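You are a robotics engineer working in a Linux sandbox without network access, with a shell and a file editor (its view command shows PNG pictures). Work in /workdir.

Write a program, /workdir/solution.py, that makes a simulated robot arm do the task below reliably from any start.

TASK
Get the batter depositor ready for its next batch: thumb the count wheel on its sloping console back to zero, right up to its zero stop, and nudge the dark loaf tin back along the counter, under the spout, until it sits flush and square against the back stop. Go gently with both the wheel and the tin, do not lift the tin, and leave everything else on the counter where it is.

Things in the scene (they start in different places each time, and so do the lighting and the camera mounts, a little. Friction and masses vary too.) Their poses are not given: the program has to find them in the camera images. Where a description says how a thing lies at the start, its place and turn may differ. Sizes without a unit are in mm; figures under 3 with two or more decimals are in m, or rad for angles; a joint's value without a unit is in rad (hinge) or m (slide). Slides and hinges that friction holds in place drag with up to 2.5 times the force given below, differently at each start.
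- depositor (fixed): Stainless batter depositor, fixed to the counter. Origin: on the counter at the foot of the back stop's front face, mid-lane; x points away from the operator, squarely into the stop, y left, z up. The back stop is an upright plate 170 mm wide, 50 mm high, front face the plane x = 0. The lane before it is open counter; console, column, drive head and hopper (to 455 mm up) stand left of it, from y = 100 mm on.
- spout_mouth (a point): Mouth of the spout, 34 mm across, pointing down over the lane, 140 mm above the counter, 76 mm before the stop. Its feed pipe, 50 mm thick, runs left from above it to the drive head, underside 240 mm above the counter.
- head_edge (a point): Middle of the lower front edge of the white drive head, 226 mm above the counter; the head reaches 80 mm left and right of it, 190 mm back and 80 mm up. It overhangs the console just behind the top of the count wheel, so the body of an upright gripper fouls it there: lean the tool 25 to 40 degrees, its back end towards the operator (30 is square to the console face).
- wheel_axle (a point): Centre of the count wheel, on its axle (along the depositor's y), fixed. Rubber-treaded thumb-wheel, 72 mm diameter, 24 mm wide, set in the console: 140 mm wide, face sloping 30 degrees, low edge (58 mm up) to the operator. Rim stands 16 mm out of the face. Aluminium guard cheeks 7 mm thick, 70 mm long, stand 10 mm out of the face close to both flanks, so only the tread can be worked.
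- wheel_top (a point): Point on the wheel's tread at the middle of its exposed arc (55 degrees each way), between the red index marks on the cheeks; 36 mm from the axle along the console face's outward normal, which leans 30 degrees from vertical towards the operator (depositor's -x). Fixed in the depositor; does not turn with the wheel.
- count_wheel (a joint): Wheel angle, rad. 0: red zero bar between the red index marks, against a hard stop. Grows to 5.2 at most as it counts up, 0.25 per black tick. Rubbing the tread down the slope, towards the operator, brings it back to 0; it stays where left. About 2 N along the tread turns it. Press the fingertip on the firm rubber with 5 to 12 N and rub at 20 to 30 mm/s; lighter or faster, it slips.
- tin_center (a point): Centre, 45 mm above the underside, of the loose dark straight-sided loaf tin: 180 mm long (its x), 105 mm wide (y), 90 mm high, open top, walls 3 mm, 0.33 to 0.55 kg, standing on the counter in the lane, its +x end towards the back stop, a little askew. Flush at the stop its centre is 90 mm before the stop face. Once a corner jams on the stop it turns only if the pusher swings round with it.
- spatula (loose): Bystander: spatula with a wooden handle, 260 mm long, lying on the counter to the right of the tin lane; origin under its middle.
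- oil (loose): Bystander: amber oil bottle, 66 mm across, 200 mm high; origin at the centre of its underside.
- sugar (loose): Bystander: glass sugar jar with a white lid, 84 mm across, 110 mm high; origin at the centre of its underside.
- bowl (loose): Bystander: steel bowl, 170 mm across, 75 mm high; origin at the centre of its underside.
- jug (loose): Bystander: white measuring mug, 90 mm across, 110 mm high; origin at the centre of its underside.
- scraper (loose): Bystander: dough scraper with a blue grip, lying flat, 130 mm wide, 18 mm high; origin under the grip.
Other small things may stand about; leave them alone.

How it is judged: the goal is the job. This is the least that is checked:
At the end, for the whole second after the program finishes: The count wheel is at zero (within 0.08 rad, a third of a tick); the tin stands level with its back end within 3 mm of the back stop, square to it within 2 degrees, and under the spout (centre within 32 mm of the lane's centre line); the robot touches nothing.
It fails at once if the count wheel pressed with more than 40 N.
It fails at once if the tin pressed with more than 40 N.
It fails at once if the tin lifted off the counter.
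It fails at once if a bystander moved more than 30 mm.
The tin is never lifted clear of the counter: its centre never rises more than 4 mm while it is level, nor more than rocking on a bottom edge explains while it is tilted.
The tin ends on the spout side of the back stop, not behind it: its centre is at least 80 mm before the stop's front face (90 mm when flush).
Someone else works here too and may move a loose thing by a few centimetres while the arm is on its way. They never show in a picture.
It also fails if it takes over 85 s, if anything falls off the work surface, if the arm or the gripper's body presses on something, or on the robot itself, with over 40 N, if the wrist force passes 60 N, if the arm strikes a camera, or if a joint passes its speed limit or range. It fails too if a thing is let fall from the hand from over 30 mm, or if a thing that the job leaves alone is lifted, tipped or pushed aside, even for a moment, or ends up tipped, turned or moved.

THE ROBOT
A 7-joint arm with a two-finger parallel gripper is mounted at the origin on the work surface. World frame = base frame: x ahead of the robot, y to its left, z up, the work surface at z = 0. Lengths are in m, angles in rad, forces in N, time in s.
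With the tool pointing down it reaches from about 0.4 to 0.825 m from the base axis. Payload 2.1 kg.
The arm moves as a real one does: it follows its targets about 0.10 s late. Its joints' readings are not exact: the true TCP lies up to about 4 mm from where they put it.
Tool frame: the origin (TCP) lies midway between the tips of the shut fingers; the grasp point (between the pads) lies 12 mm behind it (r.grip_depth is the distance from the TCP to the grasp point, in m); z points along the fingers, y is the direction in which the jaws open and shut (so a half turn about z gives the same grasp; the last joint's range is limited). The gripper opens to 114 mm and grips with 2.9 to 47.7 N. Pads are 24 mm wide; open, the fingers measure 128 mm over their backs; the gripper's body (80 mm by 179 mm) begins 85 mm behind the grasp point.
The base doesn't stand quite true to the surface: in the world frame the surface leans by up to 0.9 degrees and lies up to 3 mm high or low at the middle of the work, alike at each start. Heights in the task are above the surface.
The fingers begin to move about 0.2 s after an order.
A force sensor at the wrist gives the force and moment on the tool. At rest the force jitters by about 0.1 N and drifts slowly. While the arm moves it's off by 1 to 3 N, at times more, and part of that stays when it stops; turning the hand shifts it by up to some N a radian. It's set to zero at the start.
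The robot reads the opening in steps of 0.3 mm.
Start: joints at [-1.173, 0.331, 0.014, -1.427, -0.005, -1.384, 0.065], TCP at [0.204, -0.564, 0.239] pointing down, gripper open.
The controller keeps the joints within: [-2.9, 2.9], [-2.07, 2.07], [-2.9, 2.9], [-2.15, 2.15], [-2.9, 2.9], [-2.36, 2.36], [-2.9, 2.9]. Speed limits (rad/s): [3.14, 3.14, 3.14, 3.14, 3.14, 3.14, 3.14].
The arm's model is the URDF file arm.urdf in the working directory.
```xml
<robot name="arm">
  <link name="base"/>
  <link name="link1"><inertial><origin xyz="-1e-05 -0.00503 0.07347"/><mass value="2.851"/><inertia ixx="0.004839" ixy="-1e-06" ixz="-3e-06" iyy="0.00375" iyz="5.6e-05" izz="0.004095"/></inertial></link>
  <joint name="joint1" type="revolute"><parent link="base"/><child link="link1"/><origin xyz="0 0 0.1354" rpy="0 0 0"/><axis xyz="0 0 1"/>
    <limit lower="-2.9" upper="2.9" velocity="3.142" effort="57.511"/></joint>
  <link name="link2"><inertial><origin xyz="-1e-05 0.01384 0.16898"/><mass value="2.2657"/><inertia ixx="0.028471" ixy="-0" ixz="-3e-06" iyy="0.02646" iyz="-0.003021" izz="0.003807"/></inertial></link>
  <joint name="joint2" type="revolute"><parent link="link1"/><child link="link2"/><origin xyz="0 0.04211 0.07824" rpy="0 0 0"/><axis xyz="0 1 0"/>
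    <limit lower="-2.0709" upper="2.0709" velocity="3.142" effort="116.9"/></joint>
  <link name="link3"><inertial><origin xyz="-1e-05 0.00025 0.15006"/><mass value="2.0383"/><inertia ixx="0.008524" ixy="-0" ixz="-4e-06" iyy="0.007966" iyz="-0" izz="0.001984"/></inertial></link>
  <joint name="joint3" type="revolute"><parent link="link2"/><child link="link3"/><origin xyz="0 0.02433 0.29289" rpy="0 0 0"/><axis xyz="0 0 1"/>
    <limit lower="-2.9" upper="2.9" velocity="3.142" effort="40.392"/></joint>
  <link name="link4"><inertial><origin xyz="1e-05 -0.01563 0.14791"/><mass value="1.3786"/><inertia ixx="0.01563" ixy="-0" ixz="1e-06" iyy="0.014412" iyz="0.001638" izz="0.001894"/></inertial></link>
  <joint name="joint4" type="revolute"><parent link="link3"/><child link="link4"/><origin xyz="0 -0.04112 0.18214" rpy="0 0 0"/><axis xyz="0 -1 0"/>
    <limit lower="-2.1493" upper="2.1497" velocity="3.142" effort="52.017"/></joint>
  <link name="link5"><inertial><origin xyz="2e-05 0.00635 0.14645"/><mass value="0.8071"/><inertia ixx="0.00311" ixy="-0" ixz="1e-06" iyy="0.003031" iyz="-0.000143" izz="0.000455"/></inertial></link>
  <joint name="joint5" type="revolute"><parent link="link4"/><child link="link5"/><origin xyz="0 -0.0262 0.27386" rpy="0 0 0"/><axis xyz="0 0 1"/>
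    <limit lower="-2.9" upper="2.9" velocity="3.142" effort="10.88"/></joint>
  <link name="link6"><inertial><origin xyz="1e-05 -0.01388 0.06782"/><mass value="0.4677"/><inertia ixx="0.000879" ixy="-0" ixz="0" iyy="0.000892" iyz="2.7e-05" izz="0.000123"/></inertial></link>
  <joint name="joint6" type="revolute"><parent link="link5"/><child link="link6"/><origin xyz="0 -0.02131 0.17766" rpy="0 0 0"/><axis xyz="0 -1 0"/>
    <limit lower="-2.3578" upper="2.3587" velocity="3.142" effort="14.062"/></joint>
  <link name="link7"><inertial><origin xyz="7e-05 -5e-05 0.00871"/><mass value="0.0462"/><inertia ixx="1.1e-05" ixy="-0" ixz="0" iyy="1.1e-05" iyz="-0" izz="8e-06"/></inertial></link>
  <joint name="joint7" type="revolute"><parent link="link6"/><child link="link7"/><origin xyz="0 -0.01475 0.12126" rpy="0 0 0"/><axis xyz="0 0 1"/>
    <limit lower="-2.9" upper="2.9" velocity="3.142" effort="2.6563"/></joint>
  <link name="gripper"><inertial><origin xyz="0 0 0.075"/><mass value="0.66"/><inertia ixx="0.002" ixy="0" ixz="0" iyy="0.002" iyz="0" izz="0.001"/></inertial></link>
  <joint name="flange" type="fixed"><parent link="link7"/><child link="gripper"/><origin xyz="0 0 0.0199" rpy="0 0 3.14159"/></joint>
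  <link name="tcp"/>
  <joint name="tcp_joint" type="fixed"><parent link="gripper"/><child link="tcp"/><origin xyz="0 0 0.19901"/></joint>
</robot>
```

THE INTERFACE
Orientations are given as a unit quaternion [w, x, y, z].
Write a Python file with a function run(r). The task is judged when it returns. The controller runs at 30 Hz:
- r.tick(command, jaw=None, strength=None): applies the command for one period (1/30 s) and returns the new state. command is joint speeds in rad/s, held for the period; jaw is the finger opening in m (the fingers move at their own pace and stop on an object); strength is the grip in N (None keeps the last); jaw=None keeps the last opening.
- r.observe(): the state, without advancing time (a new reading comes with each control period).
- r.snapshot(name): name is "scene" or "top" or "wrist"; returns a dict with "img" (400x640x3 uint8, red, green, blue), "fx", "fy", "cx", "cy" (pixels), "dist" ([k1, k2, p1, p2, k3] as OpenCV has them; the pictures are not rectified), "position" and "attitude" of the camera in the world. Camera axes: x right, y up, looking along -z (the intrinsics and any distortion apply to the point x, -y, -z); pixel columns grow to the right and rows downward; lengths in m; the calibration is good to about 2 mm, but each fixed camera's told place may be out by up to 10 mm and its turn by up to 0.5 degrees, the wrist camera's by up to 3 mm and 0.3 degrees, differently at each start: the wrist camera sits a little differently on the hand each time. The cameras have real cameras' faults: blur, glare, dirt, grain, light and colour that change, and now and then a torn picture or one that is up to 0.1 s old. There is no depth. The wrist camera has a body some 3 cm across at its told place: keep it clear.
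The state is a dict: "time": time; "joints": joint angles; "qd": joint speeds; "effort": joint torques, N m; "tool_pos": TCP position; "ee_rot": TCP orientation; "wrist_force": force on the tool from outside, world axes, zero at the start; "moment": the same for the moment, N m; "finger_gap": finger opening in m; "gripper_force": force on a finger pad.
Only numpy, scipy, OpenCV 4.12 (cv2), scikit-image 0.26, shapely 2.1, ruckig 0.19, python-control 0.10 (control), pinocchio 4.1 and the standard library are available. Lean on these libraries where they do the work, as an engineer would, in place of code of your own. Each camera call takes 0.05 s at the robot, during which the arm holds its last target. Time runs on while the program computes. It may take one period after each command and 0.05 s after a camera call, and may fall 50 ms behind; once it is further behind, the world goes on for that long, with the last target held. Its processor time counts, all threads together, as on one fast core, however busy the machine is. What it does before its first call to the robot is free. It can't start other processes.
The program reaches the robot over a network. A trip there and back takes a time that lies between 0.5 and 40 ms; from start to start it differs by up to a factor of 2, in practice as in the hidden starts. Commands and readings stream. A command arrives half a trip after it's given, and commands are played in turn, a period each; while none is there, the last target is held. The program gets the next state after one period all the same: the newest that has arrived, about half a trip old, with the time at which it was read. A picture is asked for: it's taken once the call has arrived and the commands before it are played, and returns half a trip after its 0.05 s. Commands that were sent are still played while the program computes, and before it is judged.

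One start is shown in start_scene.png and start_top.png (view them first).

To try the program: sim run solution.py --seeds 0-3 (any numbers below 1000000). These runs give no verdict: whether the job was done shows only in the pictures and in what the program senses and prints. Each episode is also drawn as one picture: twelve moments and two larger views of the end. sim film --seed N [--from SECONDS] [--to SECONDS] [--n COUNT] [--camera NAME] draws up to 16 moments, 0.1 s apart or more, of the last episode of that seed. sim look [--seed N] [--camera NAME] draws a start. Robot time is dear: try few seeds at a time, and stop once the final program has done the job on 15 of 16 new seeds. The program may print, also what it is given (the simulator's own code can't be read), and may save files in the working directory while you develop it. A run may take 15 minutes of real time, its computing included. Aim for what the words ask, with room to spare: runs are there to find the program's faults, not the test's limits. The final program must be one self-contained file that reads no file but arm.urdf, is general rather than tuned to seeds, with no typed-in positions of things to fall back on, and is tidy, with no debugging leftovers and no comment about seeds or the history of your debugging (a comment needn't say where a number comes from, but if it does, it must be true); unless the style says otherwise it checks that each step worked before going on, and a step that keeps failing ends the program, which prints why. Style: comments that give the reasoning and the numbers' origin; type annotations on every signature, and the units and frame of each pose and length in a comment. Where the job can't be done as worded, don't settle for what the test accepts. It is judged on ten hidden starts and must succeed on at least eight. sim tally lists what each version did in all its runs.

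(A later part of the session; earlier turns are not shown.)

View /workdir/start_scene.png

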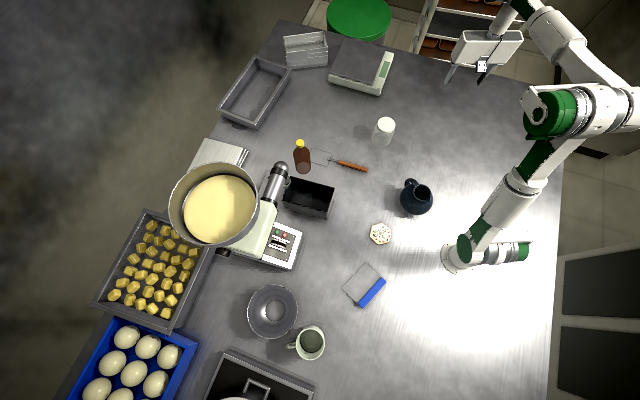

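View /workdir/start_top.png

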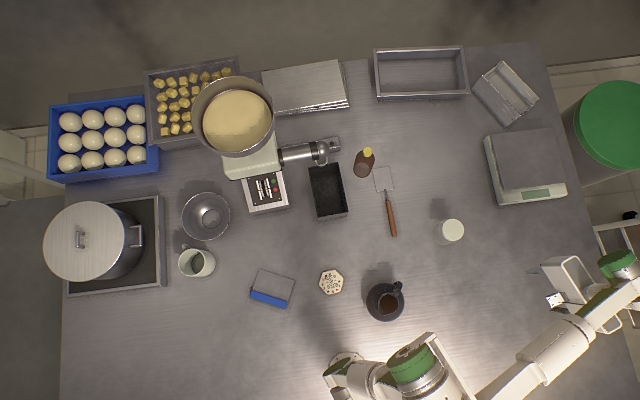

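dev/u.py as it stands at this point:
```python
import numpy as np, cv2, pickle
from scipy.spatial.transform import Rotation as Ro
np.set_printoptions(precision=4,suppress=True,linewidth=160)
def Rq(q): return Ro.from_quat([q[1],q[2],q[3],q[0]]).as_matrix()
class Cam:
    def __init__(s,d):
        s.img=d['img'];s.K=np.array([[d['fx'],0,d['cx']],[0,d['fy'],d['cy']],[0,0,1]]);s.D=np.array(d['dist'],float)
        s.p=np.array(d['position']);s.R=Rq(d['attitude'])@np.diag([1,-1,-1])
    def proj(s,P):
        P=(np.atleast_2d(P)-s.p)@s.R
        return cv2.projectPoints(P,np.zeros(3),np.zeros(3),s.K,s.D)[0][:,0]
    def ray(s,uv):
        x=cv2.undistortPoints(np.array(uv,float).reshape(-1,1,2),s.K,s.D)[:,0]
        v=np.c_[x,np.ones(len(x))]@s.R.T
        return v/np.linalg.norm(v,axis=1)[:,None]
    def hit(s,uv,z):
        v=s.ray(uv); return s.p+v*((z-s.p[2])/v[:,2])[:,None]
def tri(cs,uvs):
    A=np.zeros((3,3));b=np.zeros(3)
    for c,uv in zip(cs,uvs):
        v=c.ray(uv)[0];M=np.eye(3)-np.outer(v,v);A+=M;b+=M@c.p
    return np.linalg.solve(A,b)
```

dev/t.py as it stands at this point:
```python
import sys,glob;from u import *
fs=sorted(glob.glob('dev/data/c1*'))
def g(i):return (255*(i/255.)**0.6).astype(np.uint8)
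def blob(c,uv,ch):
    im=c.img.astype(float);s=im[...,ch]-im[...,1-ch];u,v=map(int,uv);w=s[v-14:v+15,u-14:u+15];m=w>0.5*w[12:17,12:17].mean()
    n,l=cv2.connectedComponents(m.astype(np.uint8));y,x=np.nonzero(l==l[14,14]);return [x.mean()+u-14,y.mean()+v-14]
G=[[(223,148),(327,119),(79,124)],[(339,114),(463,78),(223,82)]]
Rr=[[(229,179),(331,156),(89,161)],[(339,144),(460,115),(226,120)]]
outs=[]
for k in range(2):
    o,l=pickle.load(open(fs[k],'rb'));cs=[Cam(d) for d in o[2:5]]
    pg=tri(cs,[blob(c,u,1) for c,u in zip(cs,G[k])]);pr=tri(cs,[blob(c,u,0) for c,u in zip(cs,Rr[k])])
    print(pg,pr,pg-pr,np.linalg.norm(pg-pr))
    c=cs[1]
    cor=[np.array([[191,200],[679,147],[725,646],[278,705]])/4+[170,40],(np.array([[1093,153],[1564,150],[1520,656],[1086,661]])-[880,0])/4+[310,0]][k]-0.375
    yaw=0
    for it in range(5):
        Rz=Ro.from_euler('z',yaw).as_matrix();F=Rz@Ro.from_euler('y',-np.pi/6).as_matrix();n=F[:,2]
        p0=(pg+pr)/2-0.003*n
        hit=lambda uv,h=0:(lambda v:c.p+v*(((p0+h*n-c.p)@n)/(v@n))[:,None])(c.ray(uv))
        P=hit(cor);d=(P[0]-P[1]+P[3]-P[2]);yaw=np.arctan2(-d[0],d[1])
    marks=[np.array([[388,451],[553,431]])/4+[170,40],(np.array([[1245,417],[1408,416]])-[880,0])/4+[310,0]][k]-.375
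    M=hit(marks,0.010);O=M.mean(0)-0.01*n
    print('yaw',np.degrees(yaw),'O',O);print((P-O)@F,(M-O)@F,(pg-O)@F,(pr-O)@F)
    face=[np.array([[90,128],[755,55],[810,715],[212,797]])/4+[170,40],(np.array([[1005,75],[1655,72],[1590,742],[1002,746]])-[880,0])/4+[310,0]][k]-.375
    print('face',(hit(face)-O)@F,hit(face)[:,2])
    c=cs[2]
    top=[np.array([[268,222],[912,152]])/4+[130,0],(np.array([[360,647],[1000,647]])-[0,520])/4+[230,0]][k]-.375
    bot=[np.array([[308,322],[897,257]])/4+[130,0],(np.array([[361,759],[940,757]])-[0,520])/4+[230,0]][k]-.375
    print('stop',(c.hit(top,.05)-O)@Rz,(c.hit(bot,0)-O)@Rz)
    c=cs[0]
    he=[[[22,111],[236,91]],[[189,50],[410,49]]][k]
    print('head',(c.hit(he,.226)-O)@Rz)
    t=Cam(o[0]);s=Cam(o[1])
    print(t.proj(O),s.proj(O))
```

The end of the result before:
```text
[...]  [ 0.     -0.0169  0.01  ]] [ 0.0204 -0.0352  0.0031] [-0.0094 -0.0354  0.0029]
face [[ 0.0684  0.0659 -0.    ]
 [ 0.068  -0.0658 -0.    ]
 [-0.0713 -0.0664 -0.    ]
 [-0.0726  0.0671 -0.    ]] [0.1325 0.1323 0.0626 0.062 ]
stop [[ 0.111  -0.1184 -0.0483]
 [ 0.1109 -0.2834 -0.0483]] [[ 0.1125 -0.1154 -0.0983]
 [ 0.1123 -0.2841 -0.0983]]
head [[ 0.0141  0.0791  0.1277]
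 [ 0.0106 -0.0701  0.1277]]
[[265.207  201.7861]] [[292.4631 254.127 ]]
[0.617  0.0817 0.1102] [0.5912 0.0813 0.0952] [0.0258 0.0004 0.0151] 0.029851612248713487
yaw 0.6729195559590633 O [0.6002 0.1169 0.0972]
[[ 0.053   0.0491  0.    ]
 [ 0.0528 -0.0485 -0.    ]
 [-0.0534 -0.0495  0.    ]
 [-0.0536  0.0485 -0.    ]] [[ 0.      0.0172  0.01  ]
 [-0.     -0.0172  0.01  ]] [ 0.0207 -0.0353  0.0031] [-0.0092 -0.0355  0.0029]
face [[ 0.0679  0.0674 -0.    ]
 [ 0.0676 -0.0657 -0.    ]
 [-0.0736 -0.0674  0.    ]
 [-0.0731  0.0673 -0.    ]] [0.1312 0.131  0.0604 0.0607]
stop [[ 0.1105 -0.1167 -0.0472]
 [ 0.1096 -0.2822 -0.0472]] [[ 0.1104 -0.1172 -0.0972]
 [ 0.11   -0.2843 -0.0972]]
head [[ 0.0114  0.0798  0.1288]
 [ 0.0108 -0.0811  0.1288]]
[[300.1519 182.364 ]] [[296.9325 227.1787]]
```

```bash
cd /workdir; mkdir -p dev/looks; for s in $(seq 10 39); do f=$(sim look --seed $s --camera top | awk '{print $2}'); mv $f dev/looks/top_$s.png; done; cat > dev/t.py <<'E'
import sys,glob;from u import *
import matplotlib
E
python dev/t.py; python - <<'E'
import cv2,numpy as np
ims=[cv2.imread(f'/workdir/dev/looks/top_{i}.png')[70:340,170:450] for i in range(10,40)]
cv2.imwrite('/tmp/m.png',np.vstack([np.hstack(ims[i:i+6]) for i in range(0,30,6)]))
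E
```

View /tmp/m.png

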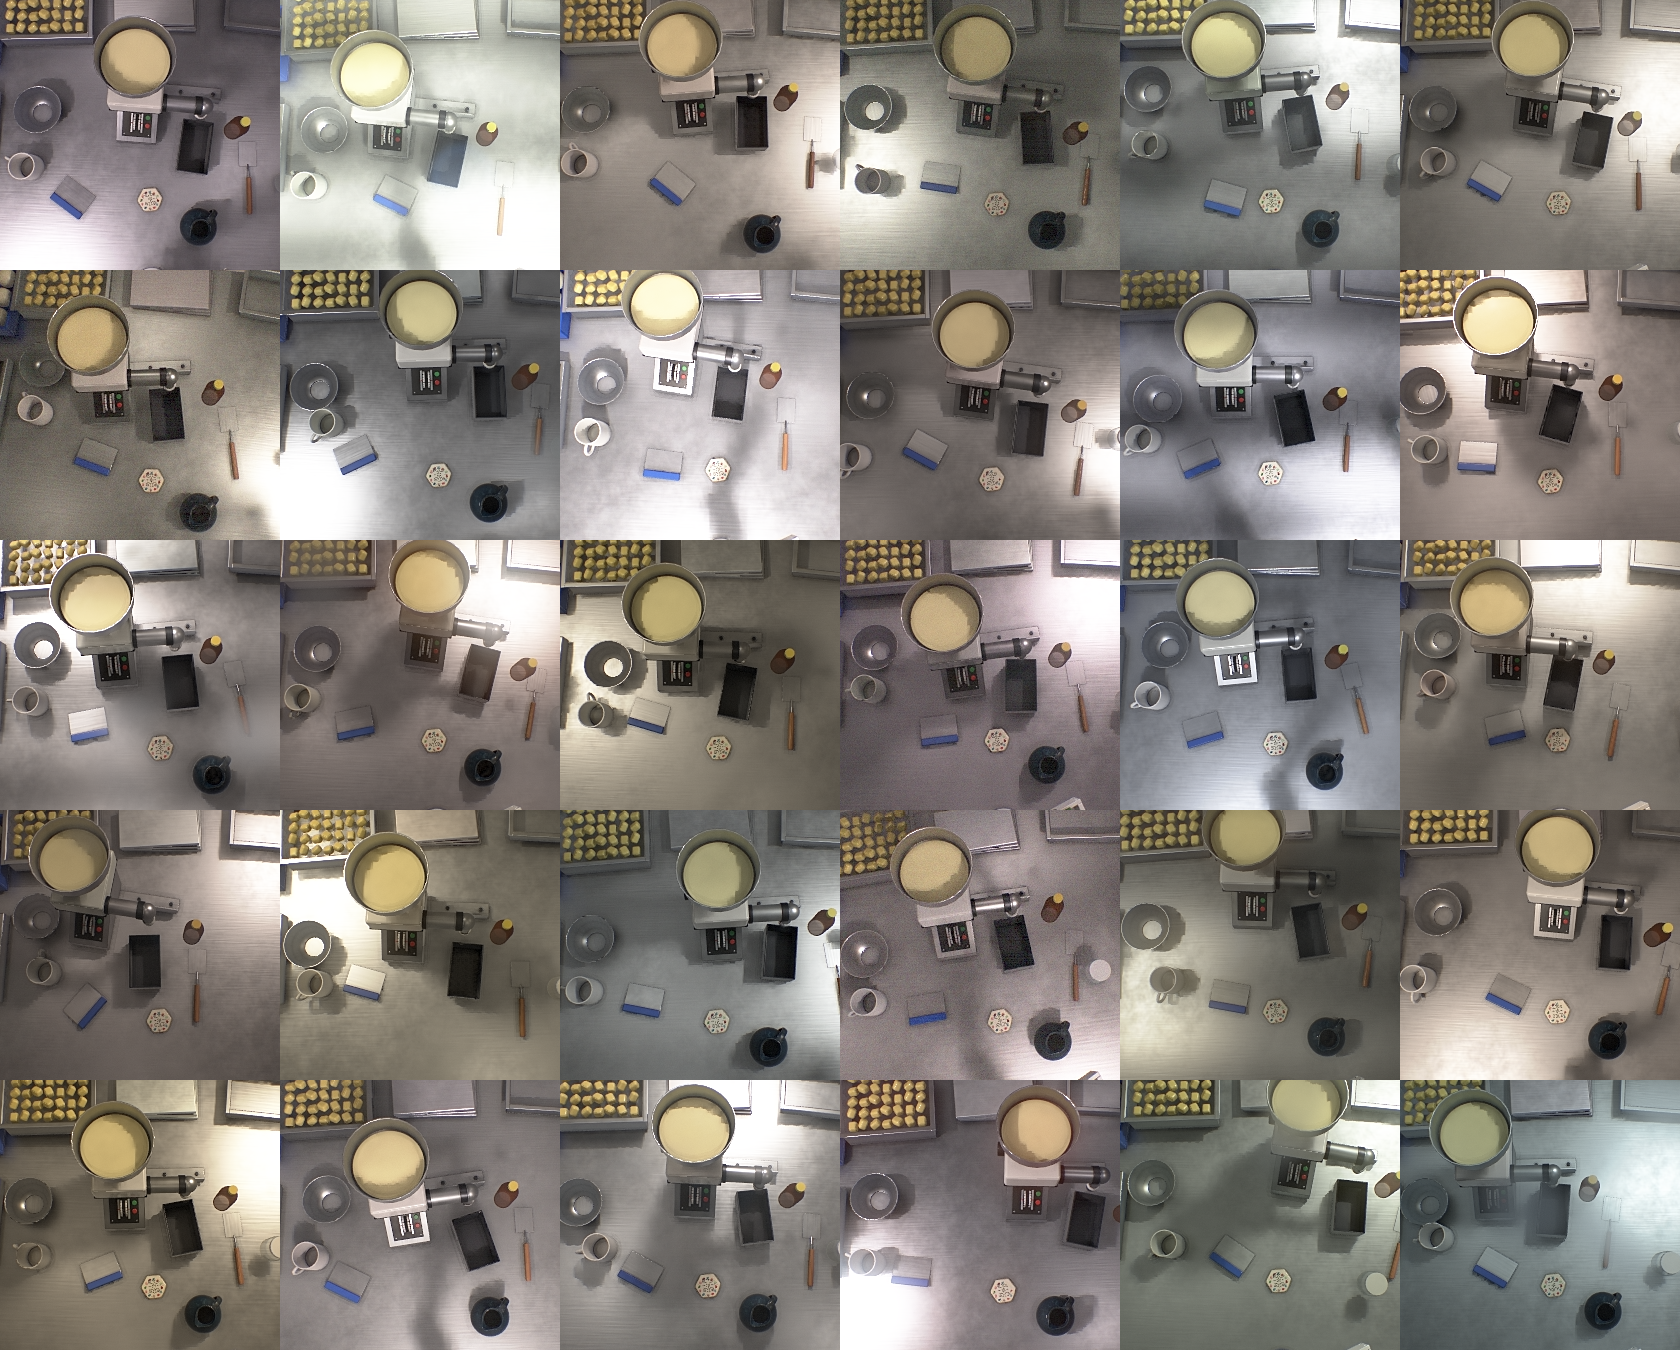

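```bash
cd /workdir; cat > dev/t.py <<'E'
import sys,glob;from u import *
fs=sorted(glob.glob('dev/data/c1*'))
for k,(O,yaw) in enumerate([([0.5583,0.2292,0],7.42),([0.6002,0.1169,0],.67)]):
    o,l=pickle.load(open(fs[k],'rb'));uv=[];cs=[Cam(o[0]),Cam(o[1])]
    for c in cs:
        im=cv2.GaussianBlur(c.img,(0,0),1).astype(float);y=(im[...,:2].min(2)-im[...,2]>25)&(im[...,1]>120)
        y=cv2.morphologyEx(y.astype(np.uint8),cv2.MORPH_OPEN,np.ones((15,15),np.uint8))
        n,lab,st,ce=cv2.connectedComponentsWithStats(y);i=1+st[1:,4].argmax();uv.append(ce[i]);print(st[i])
    P=tri(cs,uv);print(P,(P-O)@Ro.from_euler('z',yaw,degrees=True).as_matrix(), st[i,2]/275*np.linalg.norm(P-cs[1].p))
    F=np.array([s['wrist_force'] for q,s in l]);t=np.array([s['time'] for q,s in l])
    import matplotlib.pyplot as plt
    plt.subplot(2,1,k+1);plt.plot(t,F)
plt.savefig('/tmp/a.png')
E
python dev/t.py
```

View /tmp/a.png

```text
[ 201  109   66   62 3304]
[ 197  195   73   69 4186]
[0.6587 0.2469 0.4354] [0.1018 0.0046 0.4354] 0.17376698386152284
[ 262   87   64   59 3171]
Traceback (most recent call last):
  File "/workdir/dev/t.py", line 8, in <module>
    n,lab,st,ce=cv2.connectedComponentsWithStats(y);i=1+st[1:,4].argmax();uv.append(ce[i]);print(st[i])
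                                                        ~~~~~~~~~~~~~~~^^
ValueError: attempt to get argmax of an empty sequence
```

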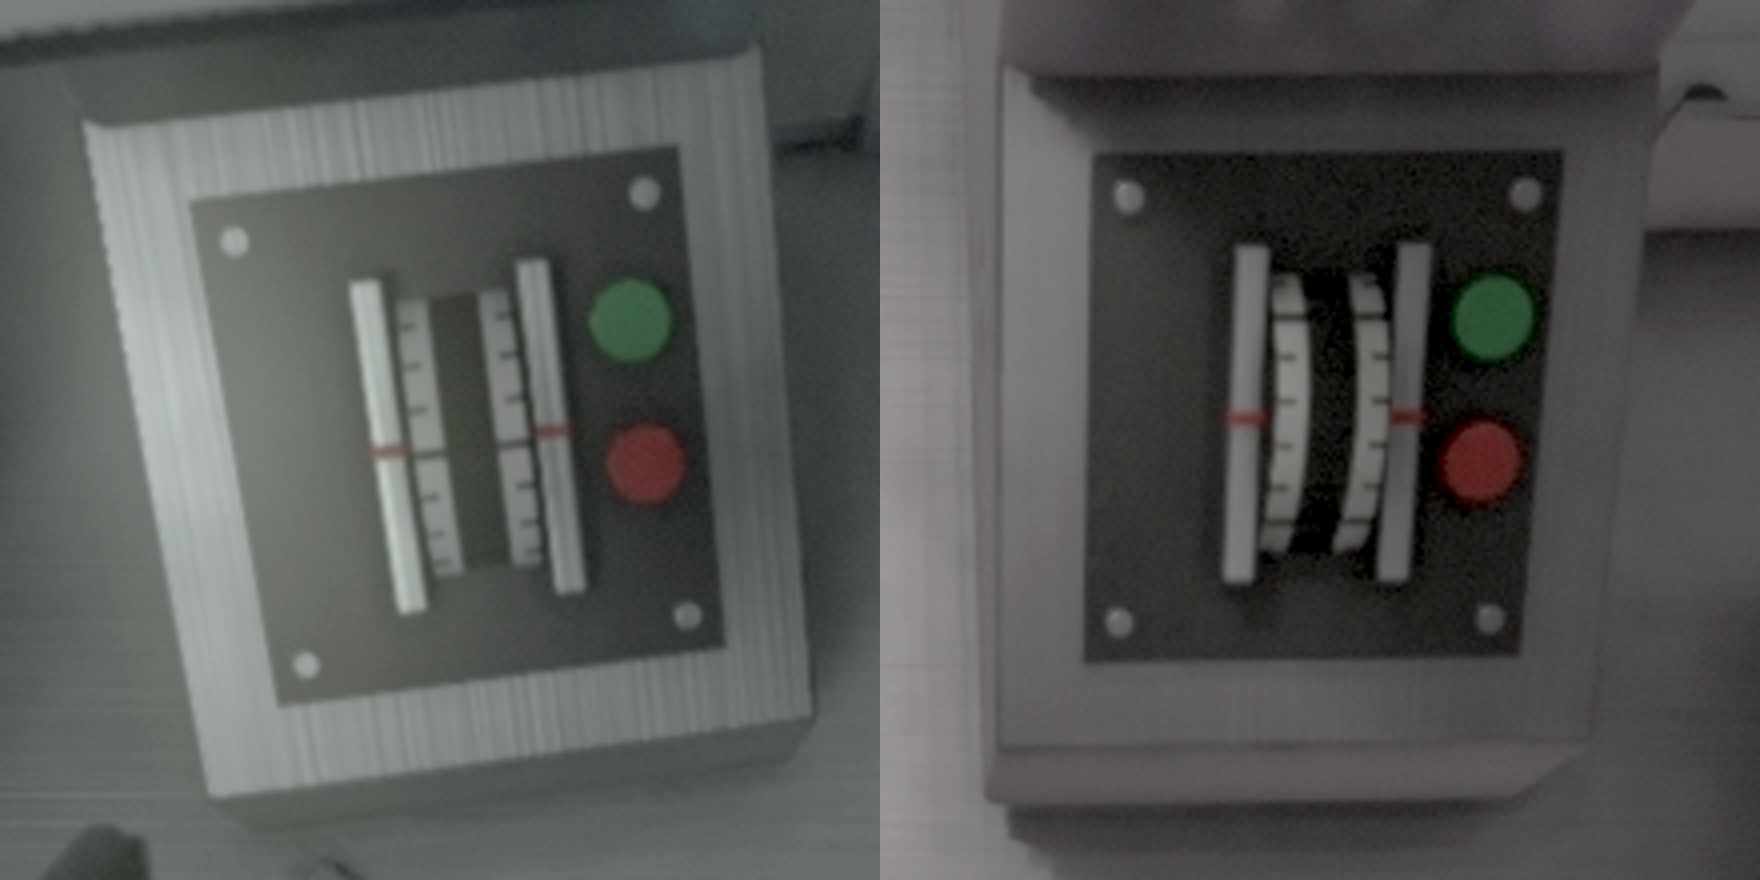

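```bash
cd /workdir; cat > dev/p1.py <<'E'
"""Ready the batter depositor: zero its count wheel, then push the loaf tin to the back stop.

Lengths are in m, angles in rad, forces in N and times in s unless said otherwise.
A pose is a pinocchio SE3 that maps the thing's own frame into the frame named with it.

Frames
  world      the robot's base frame.
  depositor  on the counter at the foot of the back stop, mid-lane; x into the stop, y left, z up.
  panel      on the console face over the axle; x up the slope, y left, z out of the face.
  tin        on the counter under the tin's centre; x along the tin towards the stop, z up.
  tool       at the TCP; z along the fingers, y across the jaws, x towards the wrist camera.
"""
from __future__ import annotations

from dataclasses import dataclass
from typing import Any, Callable, Iterator

import cv2
import numpy as np
import pinocchio as pin
from scipy.ndimage import gaussian_filter1d, map_coordinates
from scipy.optimize import least_squares

Array = np.ndarray
Pose = pin.SE3


class StepFailed(Exception):
    """A step could not be done, or could not be shown to have worked."""


def pose(x: float = 0.0, y: float = 0.0, z: float = 0.0, pitch: float = 0.0, yaw: float = 0.0) -> Pose:
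    """Pose at (x, y, z) m, pitched about y and then yawed about z (rad)."""
    return Pose(pin.rpy.rpyToMatrix(0.0, float(pitch), float(yaw)), np.array([x, y, z], float))


def place(frame: Pose, points: Array) -> Array:
    """Points (..., 3), m, taken from a frame into that frame's parent."""
    return points @ frame.rotation.T + frame.translation


def heading(frame: Pose) -> float:
    """Yaw of a frame's x axis in its parent, rad."""
    return float(np.arctan2(frame.rotation[1, 0], frame.rotation[0, 0]))


# ---------------------------------------------------------------- geometry

# From the task's description, m and rad.
SLOPE = np.radians(30.0)
WHEEL_RADIUS = 0.036
WHEEL_MAX_ANGLE = 5.2
AXLE = np.array([0.0, 0.0, 0.016 - WHEEL_RADIUS])  # panel frame: the rim stands 16 mm proud
CHEEK_HEIGHT, CHEEK_HALF_LENGTH = 0.010, 0.035
TIN_HALF_LENGTH, TIN_HALF_WIDTH, TIN_HEIGHT = 0.090, 0.0525, 0.090
PAD_HALF_WIDTH = 0.012

# The machine's own build, which the description leaves out: triangulated from camera pictures, m.
PANEL_IN_DEPOSITOR = pose(-0.111, 0.200, 0.098, pitch=-SLOPE)
PANEL_HALF_LENGTH, PANEL_HALF_WIDTH = 0.0532, 0.0490  # the dark plate round the wheel
CHEEK_MIDDLE, CHEEK_OUTSIDE = 0.0171, 0.0206  # panel |y|
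GREEN_BUTTON = np.array([0.0205, -0.0353, 0.003])  # panel frame
RED_BUTTON = np.array([-0.0093, -0.0353, 0.003])
BUTTON_RADIUS = 0.008
BATTER = np.array([-0.010, 0.200, 0.430])  # centre of the batter's surface, depositor frame
BATTER_RADIUS = 0.085


# ---------------------------------------------------------------- pictures

class View:
    """What one camera sees while the arm is still, with the camera's calibration."""

    def __init__(self, shots: list[dict[str, Any]], hidden: list[Array]) -> None:
        """hidden: convex solids (corner points, world, m) that block the view."""
        shot = shots[-1]
        # The median of three pictures drops a torn one and halves the grain.
        a, b, c = (s["img"] for s in shots)
        rgb = np.maximum(np.minimum(a, b), np.minimum(np.maximum(a, b), c)).astype(np.float32)
        rgb = cv2.GaussianBlur(rgb, (0, 0), 0.7)
        # The counter is grey and fills most of every picture, so it gives the white balance.
        level = np.median(rgb[::4, ::4], axis=(0, 1)) + 1.0
        # Logarithms make contrast independent of the lighting; the floor keeps black quiet.
        red, green, blue = cv2.split(np.log(rgb / level.astype(np.float32) + 0.25))
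        self.channels = {
            "light": (red + green + blue) / 3,
            "red": red - (green + blue) / 2,
            "green": green - (red + blue) / 2,
            "yellow": np.minimum(red, green) - blue,
        }
        self.focal = np.array([shot["fx"], shot["fy"]])  # pixels
        self.centre = np.array([shot["cx"], shot["cy"]])  # pixels
        self.distortion = np.asarray(shot["dist"], float)
        # Camera pose in the world, with OpenCV's axes (y down, z ahead).
        rotation = pin.Quaternion(*map(float, shot["attitude"])).normalized().matrix()
        self.camera = Pose(rotation @ np.diag([1.0, -1.0, -1.0]), np.asarray(shot["position"], float))
        blocked = np.zeros(red.shape, np.uint8)
        for solid in hidden:
            cv2.fillConvexPoly(blocked, cv2.convexHull(self.project(solid).astype(np.int32)), 1)
        for channel in self.channels.values():
            channel[blocked > 0] = np.nan

    def project(self, points: Array) -> Array:
        """Pixels (..., 2) of world points (..., 3), m."""
        local = place(self.camera.inverse(), points)
        x, y = local[..., 0] / local[..., 2], local[..., 1] / local[..., 2]
        k1, k2, p1, p2, k3 = self.distortion
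        r2 = x * x + y * y
        radial = 1 + r2 * (k1 + r2 * (k2 + r2 * k3))
        distorted = np.stack([x * radial + 2 * p1 * x * y + p2 * (r2 + 2 * x * x),
                              y * radial + 2 * p2 * x * y + p1 * (r2 + 2 * y * y)], axis=-1)
        return distorted * self.focal + self.centre

    def sample(self, channel: str, points: Array) -> Array:
        """A channel's values at world points (..., 3), m; NaN where hidden or out of the picture."""
        pixels = self.project(points)
        return map_coordinates(self.channels[channel], [pixels[..., 1], pixels[..., 0]], order=1, cval=np.nan)


def grid(half_x: float, half_y: float, step: float) -> Array:
    """Points (rows, columns, 3) of the plane z = 0 about a frame's origin, m; rows run along x."""
    x, y = np.meshgrid(np.arange(-half_x, half_x + step / 2, step),
                       np.arange(-half_y, half_y + step / 2, step), indexing="ij")
    return np.stack([x, y, np.zeros_like(x)], axis=-1)


def disc_contrast(image: Array, radius: float) -> Array:
    """Mean over a disc (radius in cells) less the mean over the ring round it, at every cell."""
    reach = int(1.6 * radius)
    distance = np.hypot(*np.mgrid[-reach:reach + 1, -reach:reach + 1])
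    disc, ring = distance <= 0.9 * radius, (distance > 1.15 * radius) & (distance <= reach)
    return cv2.filter2D(np.nan_to_num(image), -1, disc / disc.sum() - ring / ring.sum())


def peak(scores: Array) -> tuple[int, ...]:
    """Index of an array's largest value."""
    return np.unravel_index(np.argmax(scores), scores.shape)


# ---------------------------------------------------------------- edge models

@dataclass
class Edges:
    """Points on a thing's outlines in its own frame, m; the channel rises along each normal."""
    channel: str
    points: Array
    normals: Array


def straight_edges(lines: list[tuple[Array, Array, Array]], spacing: float) -> Edges:
    """Brightness edges from (start, end, normal towards the lighter side), a point every spacing m."""
    points, normals = [], []
    for start, end, normal in lines:
        count = max(int(np.linalg.norm(end - start) / spacing), 1)
        points.append(start + np.outer((np.arange(count) + 0.5) / count, end - start))
        normals.append(np.tile(normal, (count, 1)))
    return Edges("light", np.vstack(points), np.vstack(normals))


def rectangle(half_x: float, half_y: float, z: float) -> list[tuple[Array, Array, Array]]:
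    """Sides of a dark rectangle about the origin at height z, m, stopping 3 mm short of the corners."""
    x, y = half_x - 0.003, half_y - 0.003
    sides = []
    for s in (-1.0, 1.0):
        sides.append((np.array([-x, s * half_y, z]), np.array([x, s * half_y, z]), np.array([0, s, 0])))
        sides.append((np.array([s * half_x, -y, z]), np.array([s * half_x, y, z]), np.array([s, 0, 0])))
    return sides


def button_edges(channel: str, centre: Array) -> Edges:
    """Outline of a coloured button (centre in the panel frame, m)."""
    angles = np.linspace(0, 2 * np.pi, 12, endpoint=False)
    outward = np.column_stack([np.cos(angles), np.sin(angles), np.zeros(12)])
    return Edges(channel, centre + BUTTON_RADIUS * outward, -outward)


def console_model() -> list[Edges]:
    """The dark plate, the bright cheeks' outer edges and ends, and the buttons (panel frame)."""
    lines = rectangle(PANEL_HALF_LENGTH, PANEL_HALF_WIDTH, 0.0)
    for s in (-1.0, 1.0):
        lines.append((np.array([-0.032, s * CHEEK_OUTSIDE, CHEEK_HEIGHT]),
                      np.array([0.032, s * CHEEK_OUTSIDE, CHEEK_HEIGHT]), np.array([0, -s, 0])))
    return [straight_edges(lines, 0.005), button_edges("green", GREEN_BUTTON), button_edges("red", RED_BUTTON)]


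CONSOLE_MODEL = console_model()
TIN_MODEL = [straight_edges(rectangle(TIN_HALF_LENGTH, TIN_HALF_WIDTH, TIN_HEIGHT), 0.005)]


def match_edges(view: View, edges: Edges, frame: Pose, reach: float) -> tuple[Array, Array, Array, int]:
    """Look up to reach m either side of each model point for the steepest rise.

    Returns the matched model points (own frame, m), the pixels they were found at, the edges'
    unit normals in the picture, and how many model points were in sight.
    """
    step = 0.00025
    offsets = np.arange(-reach - 0.001, reach + 0.001, step)
    tangents = np.cross(edges.normals, [0.0, 0.0, 1.0])
    across = edges.points[:, None] + offsets[:, None] * edges.normals[:, None]
    profiles = np.mean([view.sample(edges.channel, place(frame, across + along * tangents[:, None]))
                        for along in (-0.0015, 0.0, 0.0015)], axis=0)
    in_sight = np.isfinite(profiles).all(axis=1)
    rise = gaussian_filter1d(np.nan_to_num(profiles), 1.5, axis=1, order=1, mode="nearest")[:, 3:-3]
    best = rise.argmax(axis=1)
    # A true edge peaks inside the window and rises by 2 % per mm or more.
    found = in_sight & (best > 0) & (best < rise.shape[1] - 1) & (rise.max(axis=1) / step > 20.0)
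    points = edges.points[found]
    hits = points + offsets[3:-3][best[found], None] * edges.normals[found]
    pixels = view.project(place(frame, hits))
    along = view.project(place(frame, hits + 0.001 * tangents[found])) - pixels
    normals = along[:, ::-1] * [1.0, -1.0] / np.linalg.norm(along, axis=1, keepdims=True)
    return points, pixels, normals, int(in_sight.sum())


def fit_edges(views: list[View], model: list[Edges], guess: Pose, spread: Array) -> tuple[Pose, float]:
    """Refine a pose (world) so that the model lies on the edges in all views.

    spread: how far the guess may be out along and about the world's axes (m, rad).
    Returns the pose and the share of the model points in sight that have an edge within 1.5 pixels.
    """
    def moved(change: Array) -> Pose:
        return Pose(pin.exp3(change[3:] * spread[3:]) @ guess.rotation, guess.translation + change[:3] * spread[:3])

    def misses(change: Array) -> Array:
        frame = moved(change)
        return np.concatenate([((view.project(place(frame, points)) - pixels) * normals).sum(axis=1)
                               for view, points, pixels, normals, _ in matches])

    change = np.zeros(6)
    for reach, noise in ((0.005, 2.0), (0.003, 1.0), (0.002, 0.7)):  # m, pixels
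        matches = [(view, *match_edges(view, edges, moved(change), reach)) for view in views for edges in model]
        # Neighbouring edge points err together, so each counts as if it were four times as noisy.
        change = least_squares(lambda c: np.r_[misses(c) / noise, c], change,
                               loss=lambda z: robust_loss(z, 6), max_nfev=15).x
    in_sight = sum(match[-1] for match in matches)
    return moved(change), float((np.abs(misses(change)) < 1.5).sum() / max(in_sight, 30))


def robust_loss(squares: Array, priors: int) -> Array:
    """Cauchy loss with its two derivatives for edge misses; the last few terms stay quadratic."""
    loss = np.array([np.log1p(squares), 1 / (1 + squares), -1 / (1 + squares) ** 2]) / 16
    loss[:, -priors:] = squares[-priors:], np.ones(priors), np.zeros(priors)
    return loss


# ---------------------------------------------------------------- finding things

def find_hopper(views: list[View]) -> Array:
    """Centre of the batter (world, m): the largest yellow disc within the arm's reach."""
    step = 0.005
    cells = grid(0.30, 0.60, step) + [0.65, 0.0, BATTER[2]]
    # The square root keeps a few vivid specks from outweighing a pale disc.
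    score = sum(disc_contrast(np.sqrt(np.clip(view.sample("yellow", cells), 0.0, 0.4)), BATTER_RADIUS / step)
                for view in views)
    if score.max() < 0.12:
        raise StepFailed("the depositor's hopper is not to be seen")
    return cells[peak(score)]


def find_console(view: View, expected: Pose) -> Pose:
    """Rough pose of the panel (world), from the pair of buttons within 0.1 m of the expected pose."""
    step = 0.0015
    cells = grid(0.10, 0.10, step)
    green, red = place(expected, GREEN_BUTTON), place(expected, RED_BUTTON)
    greenness = disc_contrast(view.sample("green", cells + green), BUTTON_RADIUS / step)
    redness = disc_contrast(view.sample("red", cells + red), BUTTON_RADIUS / step)
    turns = np.radians(np.arange(-30.0, 30.1, 1.5))
    scores = []
    for turn in turns:
        shift = (place(pose(yaw=turn), red - green) - (red - green))[:2] / step
        partner = cv2.warpAffine(redness, np.array([[1.0, 0, -shift[1]], [0, 1.0, -shift[0]]]), redness.shape[::-1])
        scores.append(np.clip(greenness, 0, None) * np.clip(partner, 0, None))
    turn, row, column = peak(np.array(scores))
    rotation = pose(yaw=turns[turn]).rotation @ expected.rotation
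    return Pose(rotation, cells[row, column] + green - rotation @ GREEN_BUTTON)


def fit_console(views: list[View], guess: Pose) -> Pose:
    """Exact pose of the panel in the world."""
    # Height and tilt are known but for the base's lean and the camera's mounting.
    panel, support = fit_edges(views, CONSOLE_MODEL, guess, np.array([0.02, 0.02, 0.005, 0.01, 0.01, 0.2]))
    if support < 0.55:
        raise StepFailed(f"the console's outline matches only {support:.0%} of its edges")
    return panel


def find_tin(view: View, expected: Pose, reach: float, max_turn: float) -> Pose:
    """Pose of the tin (world), within reach m and max_turn rad of the expected pose."""
    step = 0.002
    cells = grid(TIN_HALF_LENGTH + reach + 0.01, TIN_HALF_WIDTH + reach + 0.01, step) + [0, 0, TIN_HEIGHT]
    # Template: a 6 mm band outside the rim less a 6 mm band inside it.
    outside = (np.abs(grid(0.096, 0.058, step)[..., :2]) - [TIN_HALF_LENGTH, TIN_HALF_WIDTH]).max(axis=-1)
    bands = [(np.abs(outside - middle) < 0.003).astype(np.float32) for middle in (0.0035, -0.0045)]
    best_score, guess = -np.inf, expected
    for turn in np.arange(-max_turn, max_turn + 1e-6, np.radians(2.0)):
        frame = expected * pose(yaw=turn)
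        light = view.sample("light", place(frame, cells))
        # Hidden cells count as neither light nor dark; glare counts as no lighter than the counter.
        light = np.nan_to_num(np.minimum(light, 0.4), nan=-0.3)
        score = cv2.matchTemplate(light, bands[0] / bands[0].sum() - bands[1] / bands[1].sum(), cv2.TM_CCORR)
        if score.max() > best_score:
            x, y = (np.array(peak(score)) - (np.array(score.shape) - 1) / 2) * step
            best_score, guess = score.max(), frame * pose(x, y)
    tin, support = fit_edges([view], TIN_MODEL, guess, np.array([0.02, 0.02, 0.004, 0.005, 0.005, 0.2]))
    if support < 0.5:
        raise StepFailed(f"the tin's rim matches only {support:.0%} of its edges")
    return tin


def finger_solids(tool: Pose, gap: float) -> list[Array]:
    """Corner points (world, m) of wedges that enclose the fingers; tool pose in the world, gap in m."""
    return [place(tool, np.array([[x * half_x, side * (gap / 2 + y), z]
                                  for half_x, back, z in ((0.017, 0.012, 0.004), (0.024, 0.020, -0.110))
                                  for x in (-1, 1) for y in (-0.005, back)]))
            for side in (-1, 1)]
E
cat > dev/t.py <<'E'
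import sys,glob,time,pickle;import p1;from p1 import *
from u import Rq
np.set_printoptions(precision=4,suppress=True)
fe=p1.fit_edges
def fe2(*a):
    r=fe(*a);print('   support',round(r[1],2));return r
p1.fit_edges=fe2
def V(d,w=True):
    s=d['state'];return View([d]*3,finger_solids(Pose(Rq(s['ee_rot']),s['tool_pos']),s['finger_gap']) if w else [])
def draw(d,v,items):
    im=cv2.resize((255*(d['img']/255.)**0.6).astype(np.uint8),None,fx=2,fy=2,interpolation=cv2.INTER_CUBIC)
    m=cv2.resize(np.isnan(v.channels['light']).astype(np.uint8),None,fx=2,fy=2)>0;im[m,2]=np.clip(im[m,2]*1.0+50,0,255)
    for M,f in items:
        for e in M:
            for p in v.project(place(f,e.points)):cv2.circle(im,tuple(np.round((p*2+.5)*16).astype(int)),16,(255,255,0),-1,cv2.LINE_AA,4)
    return im[...,::-1]
if __name__=='__main__':
  ims=[]
  for f in sorted(glob.glob('dev/data/c1*')):
    o,l=pickle.load(open(f,'rb'));t=time.process_time()
    h=find_hopper([V(o[0],0),V(o[1],0)]);print('hopper',h,time.process_time()-t)
    dep=pose(*(h-BATTER));vs=[V(d) for d in o[2:]]
    for v in vs[:3]:
        t=time.process_time();g=find_console(v,dep*PANEL_IN_DEPOSITOR);p=fit_console([v],g)
        print(g.translation,np.degrees(heading(g)),p.translation,np.degrees(pin.rpy.matrixToRpy(p.rotation)),time.process_time()-t)
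    p=fit_console(vs[:3],g);print('all',p.translation,np.degrees(pin.rpy.matrixToRpy(p.rotation)))
    dep=p*PANEL_IN_DEPOSITOR.inverse()
    for k in (0,3,2):
        t=time.process_time();tin=find_tin(vs[k],dep*pose(-0.18),0.09,0.45);r=dep.inverse()*tin;print('tin',r.translation,np.degrees(heading(r)),time.process_time()-t)
    ims.append(draw(o[4],vs[2],[(CONSOLE_MODEL,p),(TIN_MODEL,tin)]))
  cv2.imwrite('/tmp/a.png',np.vstack(ims))
  o[0]['tag']=0
  for s in range(10,40):
    d=dict(o[0]);d['img']=cv2.imread(f'dev/looks/top_{s}.png')[...,::-1];v=V(d,0)
    cells = grid(0.30, 0.60, .005) + [0.65, 0.0, BATTER[2]]
    sc=disc_contrast(np.sqrt(np.clip(v.sample("yellow", cells), 0.0, 0.4)), 17);i=peak(sc);m=sc.max();sc2=sc.copy();sc2[max(i[0]-20,0):i[0]+20,i[1]-20:i[1]+20]=0
    print(s,cells[i],round(m,2),round(sc2.max(),2))
E
python dev/t.py
```

View /tmp/a.png

```text
hopper [0.655 0.24  0.43 ] 0.03268297500000017
   support 0.98
[0.5575 0.2291 0.098 ] 7.499999999999999 [0.5576 0.2289 0.1011] [  0.1474 -30.0141   7.4757] 0.03955615299999993
   support 0.91
[0.5575 0.2291 0.098 ] 7.499999999999999 [0.558  0.2294 0.0982] [  0.0261 -30.0103   7.5558] 0.034159791999999856
   support 0.92
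[0.559  0.2291 0.098 ] 7.499999999999999 [0.5592 0.2272 0.0997] [ -0.0724 -30.0051   7.396 ] 0.0395200819999999
   support 0.85
all [0.5591 0.2294 0.0967] [  0.1817 -29.9384   7.7172]
   support 0.83
tin [-0.1864 -0.0063 -0.0024] -0.5095689626255718 0.12806634900000002
   support 1.0
tin [-0.1857 -0.0027 -0.0058] -2.178305569865844 0.130699774
   support 0.81
tin [-0.1858 -0.0056 -0.0021] -1.637419690958483 0.166496953
hopper [0.75 0.11 0.43] 0.03481937100000021
   support 0.89
[0.5982 0.1171 0.098 ] 3.0000000000000004 [0.6    0.1173 0.0987] [  0.0674 -30.0007   0.7928] 0.03653716100000004
   support 0.92
[0.5967 0.1171 0.098 ] 3.0000000000000004 [0.5998 0.1172 0.0972] [ -0.0279 -29.9838   0.8898] 0.03879100499999977
   support 0.89
[0.6015 0.1165 0.098 ] 0.0 [0.6009 0.116  0.099 ] [  0.2167 -29.9969   0.8886] 0.03436155900000015
   support 0.84
all [0.6004 0.1171 0.0974] [  0.1962 -29.9634   0.9147]
   support 0.61
tin [-0.2023  0.0006 -0.0001] -7.4838980975466285 0.12368676100000009
   support 0.89
tin [-0.1979 -0.0049 -0.0018] -7.470005999543203 0.130845506
   support 0.8
tin [-0.1972 -0.0081 -0.0048] -7.324287817355492 0.13443031900000024
10 [0.68 0.08 0.43] 0.43 0.35
11 [0.78  0.315 0.43 ] 0.25 0.23
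12 [0.72 0.11 0.43] 0.35 0.33
13 [0.71  0.075 0.43 ] 0.36 0.31
14 [0.72  0.155 0.43 ] 0.34 0.32
15 [0.725 0.085 0.43 ] 0.39 0.34
16 [0.635 0.19  0.43 ] 0.32 0.3
17 [0.73  0.065 0.43 ] 0.4 0.34
18 [0.81 0.32 0.43] 0.3 0.22
19 [0.67 0.08 0.43] 0.4 0.34
20 [0.66 0.17 0.43] 0.37 0.3
21 [0.78  0.375 0.43 ] 0.31 0.23
22 [0.68  0.185 0.43 ] 0.33 0.24
23 [0.74  0.055 0.43 ] 0.4 0.28
24 [0.65  0.155 0.43 ] 0.37 0.33
25 [0.63 0.16 0.43] 0.41 0.35
26 [0.65  0.165 0.43 ] 0.36 0.31
27 [0.655 0.18  0.43 ] 0.34 0.28
28 [0.685 0.235 0.43 ] 0.3 0.22
29 [0.66 0.14 0.43] 0.37 0.27
30 [0.67 0.02 0.43] 0.39 0.36
31 [0.675 0.18  0.43 ] 0.36 0.33
32 [0.77 0.1  0.43] 0.3 0.29
33 [0.735 0.025 0.43 ] 0.37 0.32
34 [0.665 0.13  0.43 ] 0.37 0.35
35 [0.61  0.145 0.43 ] 0.39 0.34
36 [0.71  0.085 0.43 ] 0.39 0.31
37 [ 0.715 -0.08   0.43 ] 0.39 0.35
38 [0.815 0.285 0.43 ] 0.36 0.31
39 [0.68 0.23 0.43] 0.35 0.24
```

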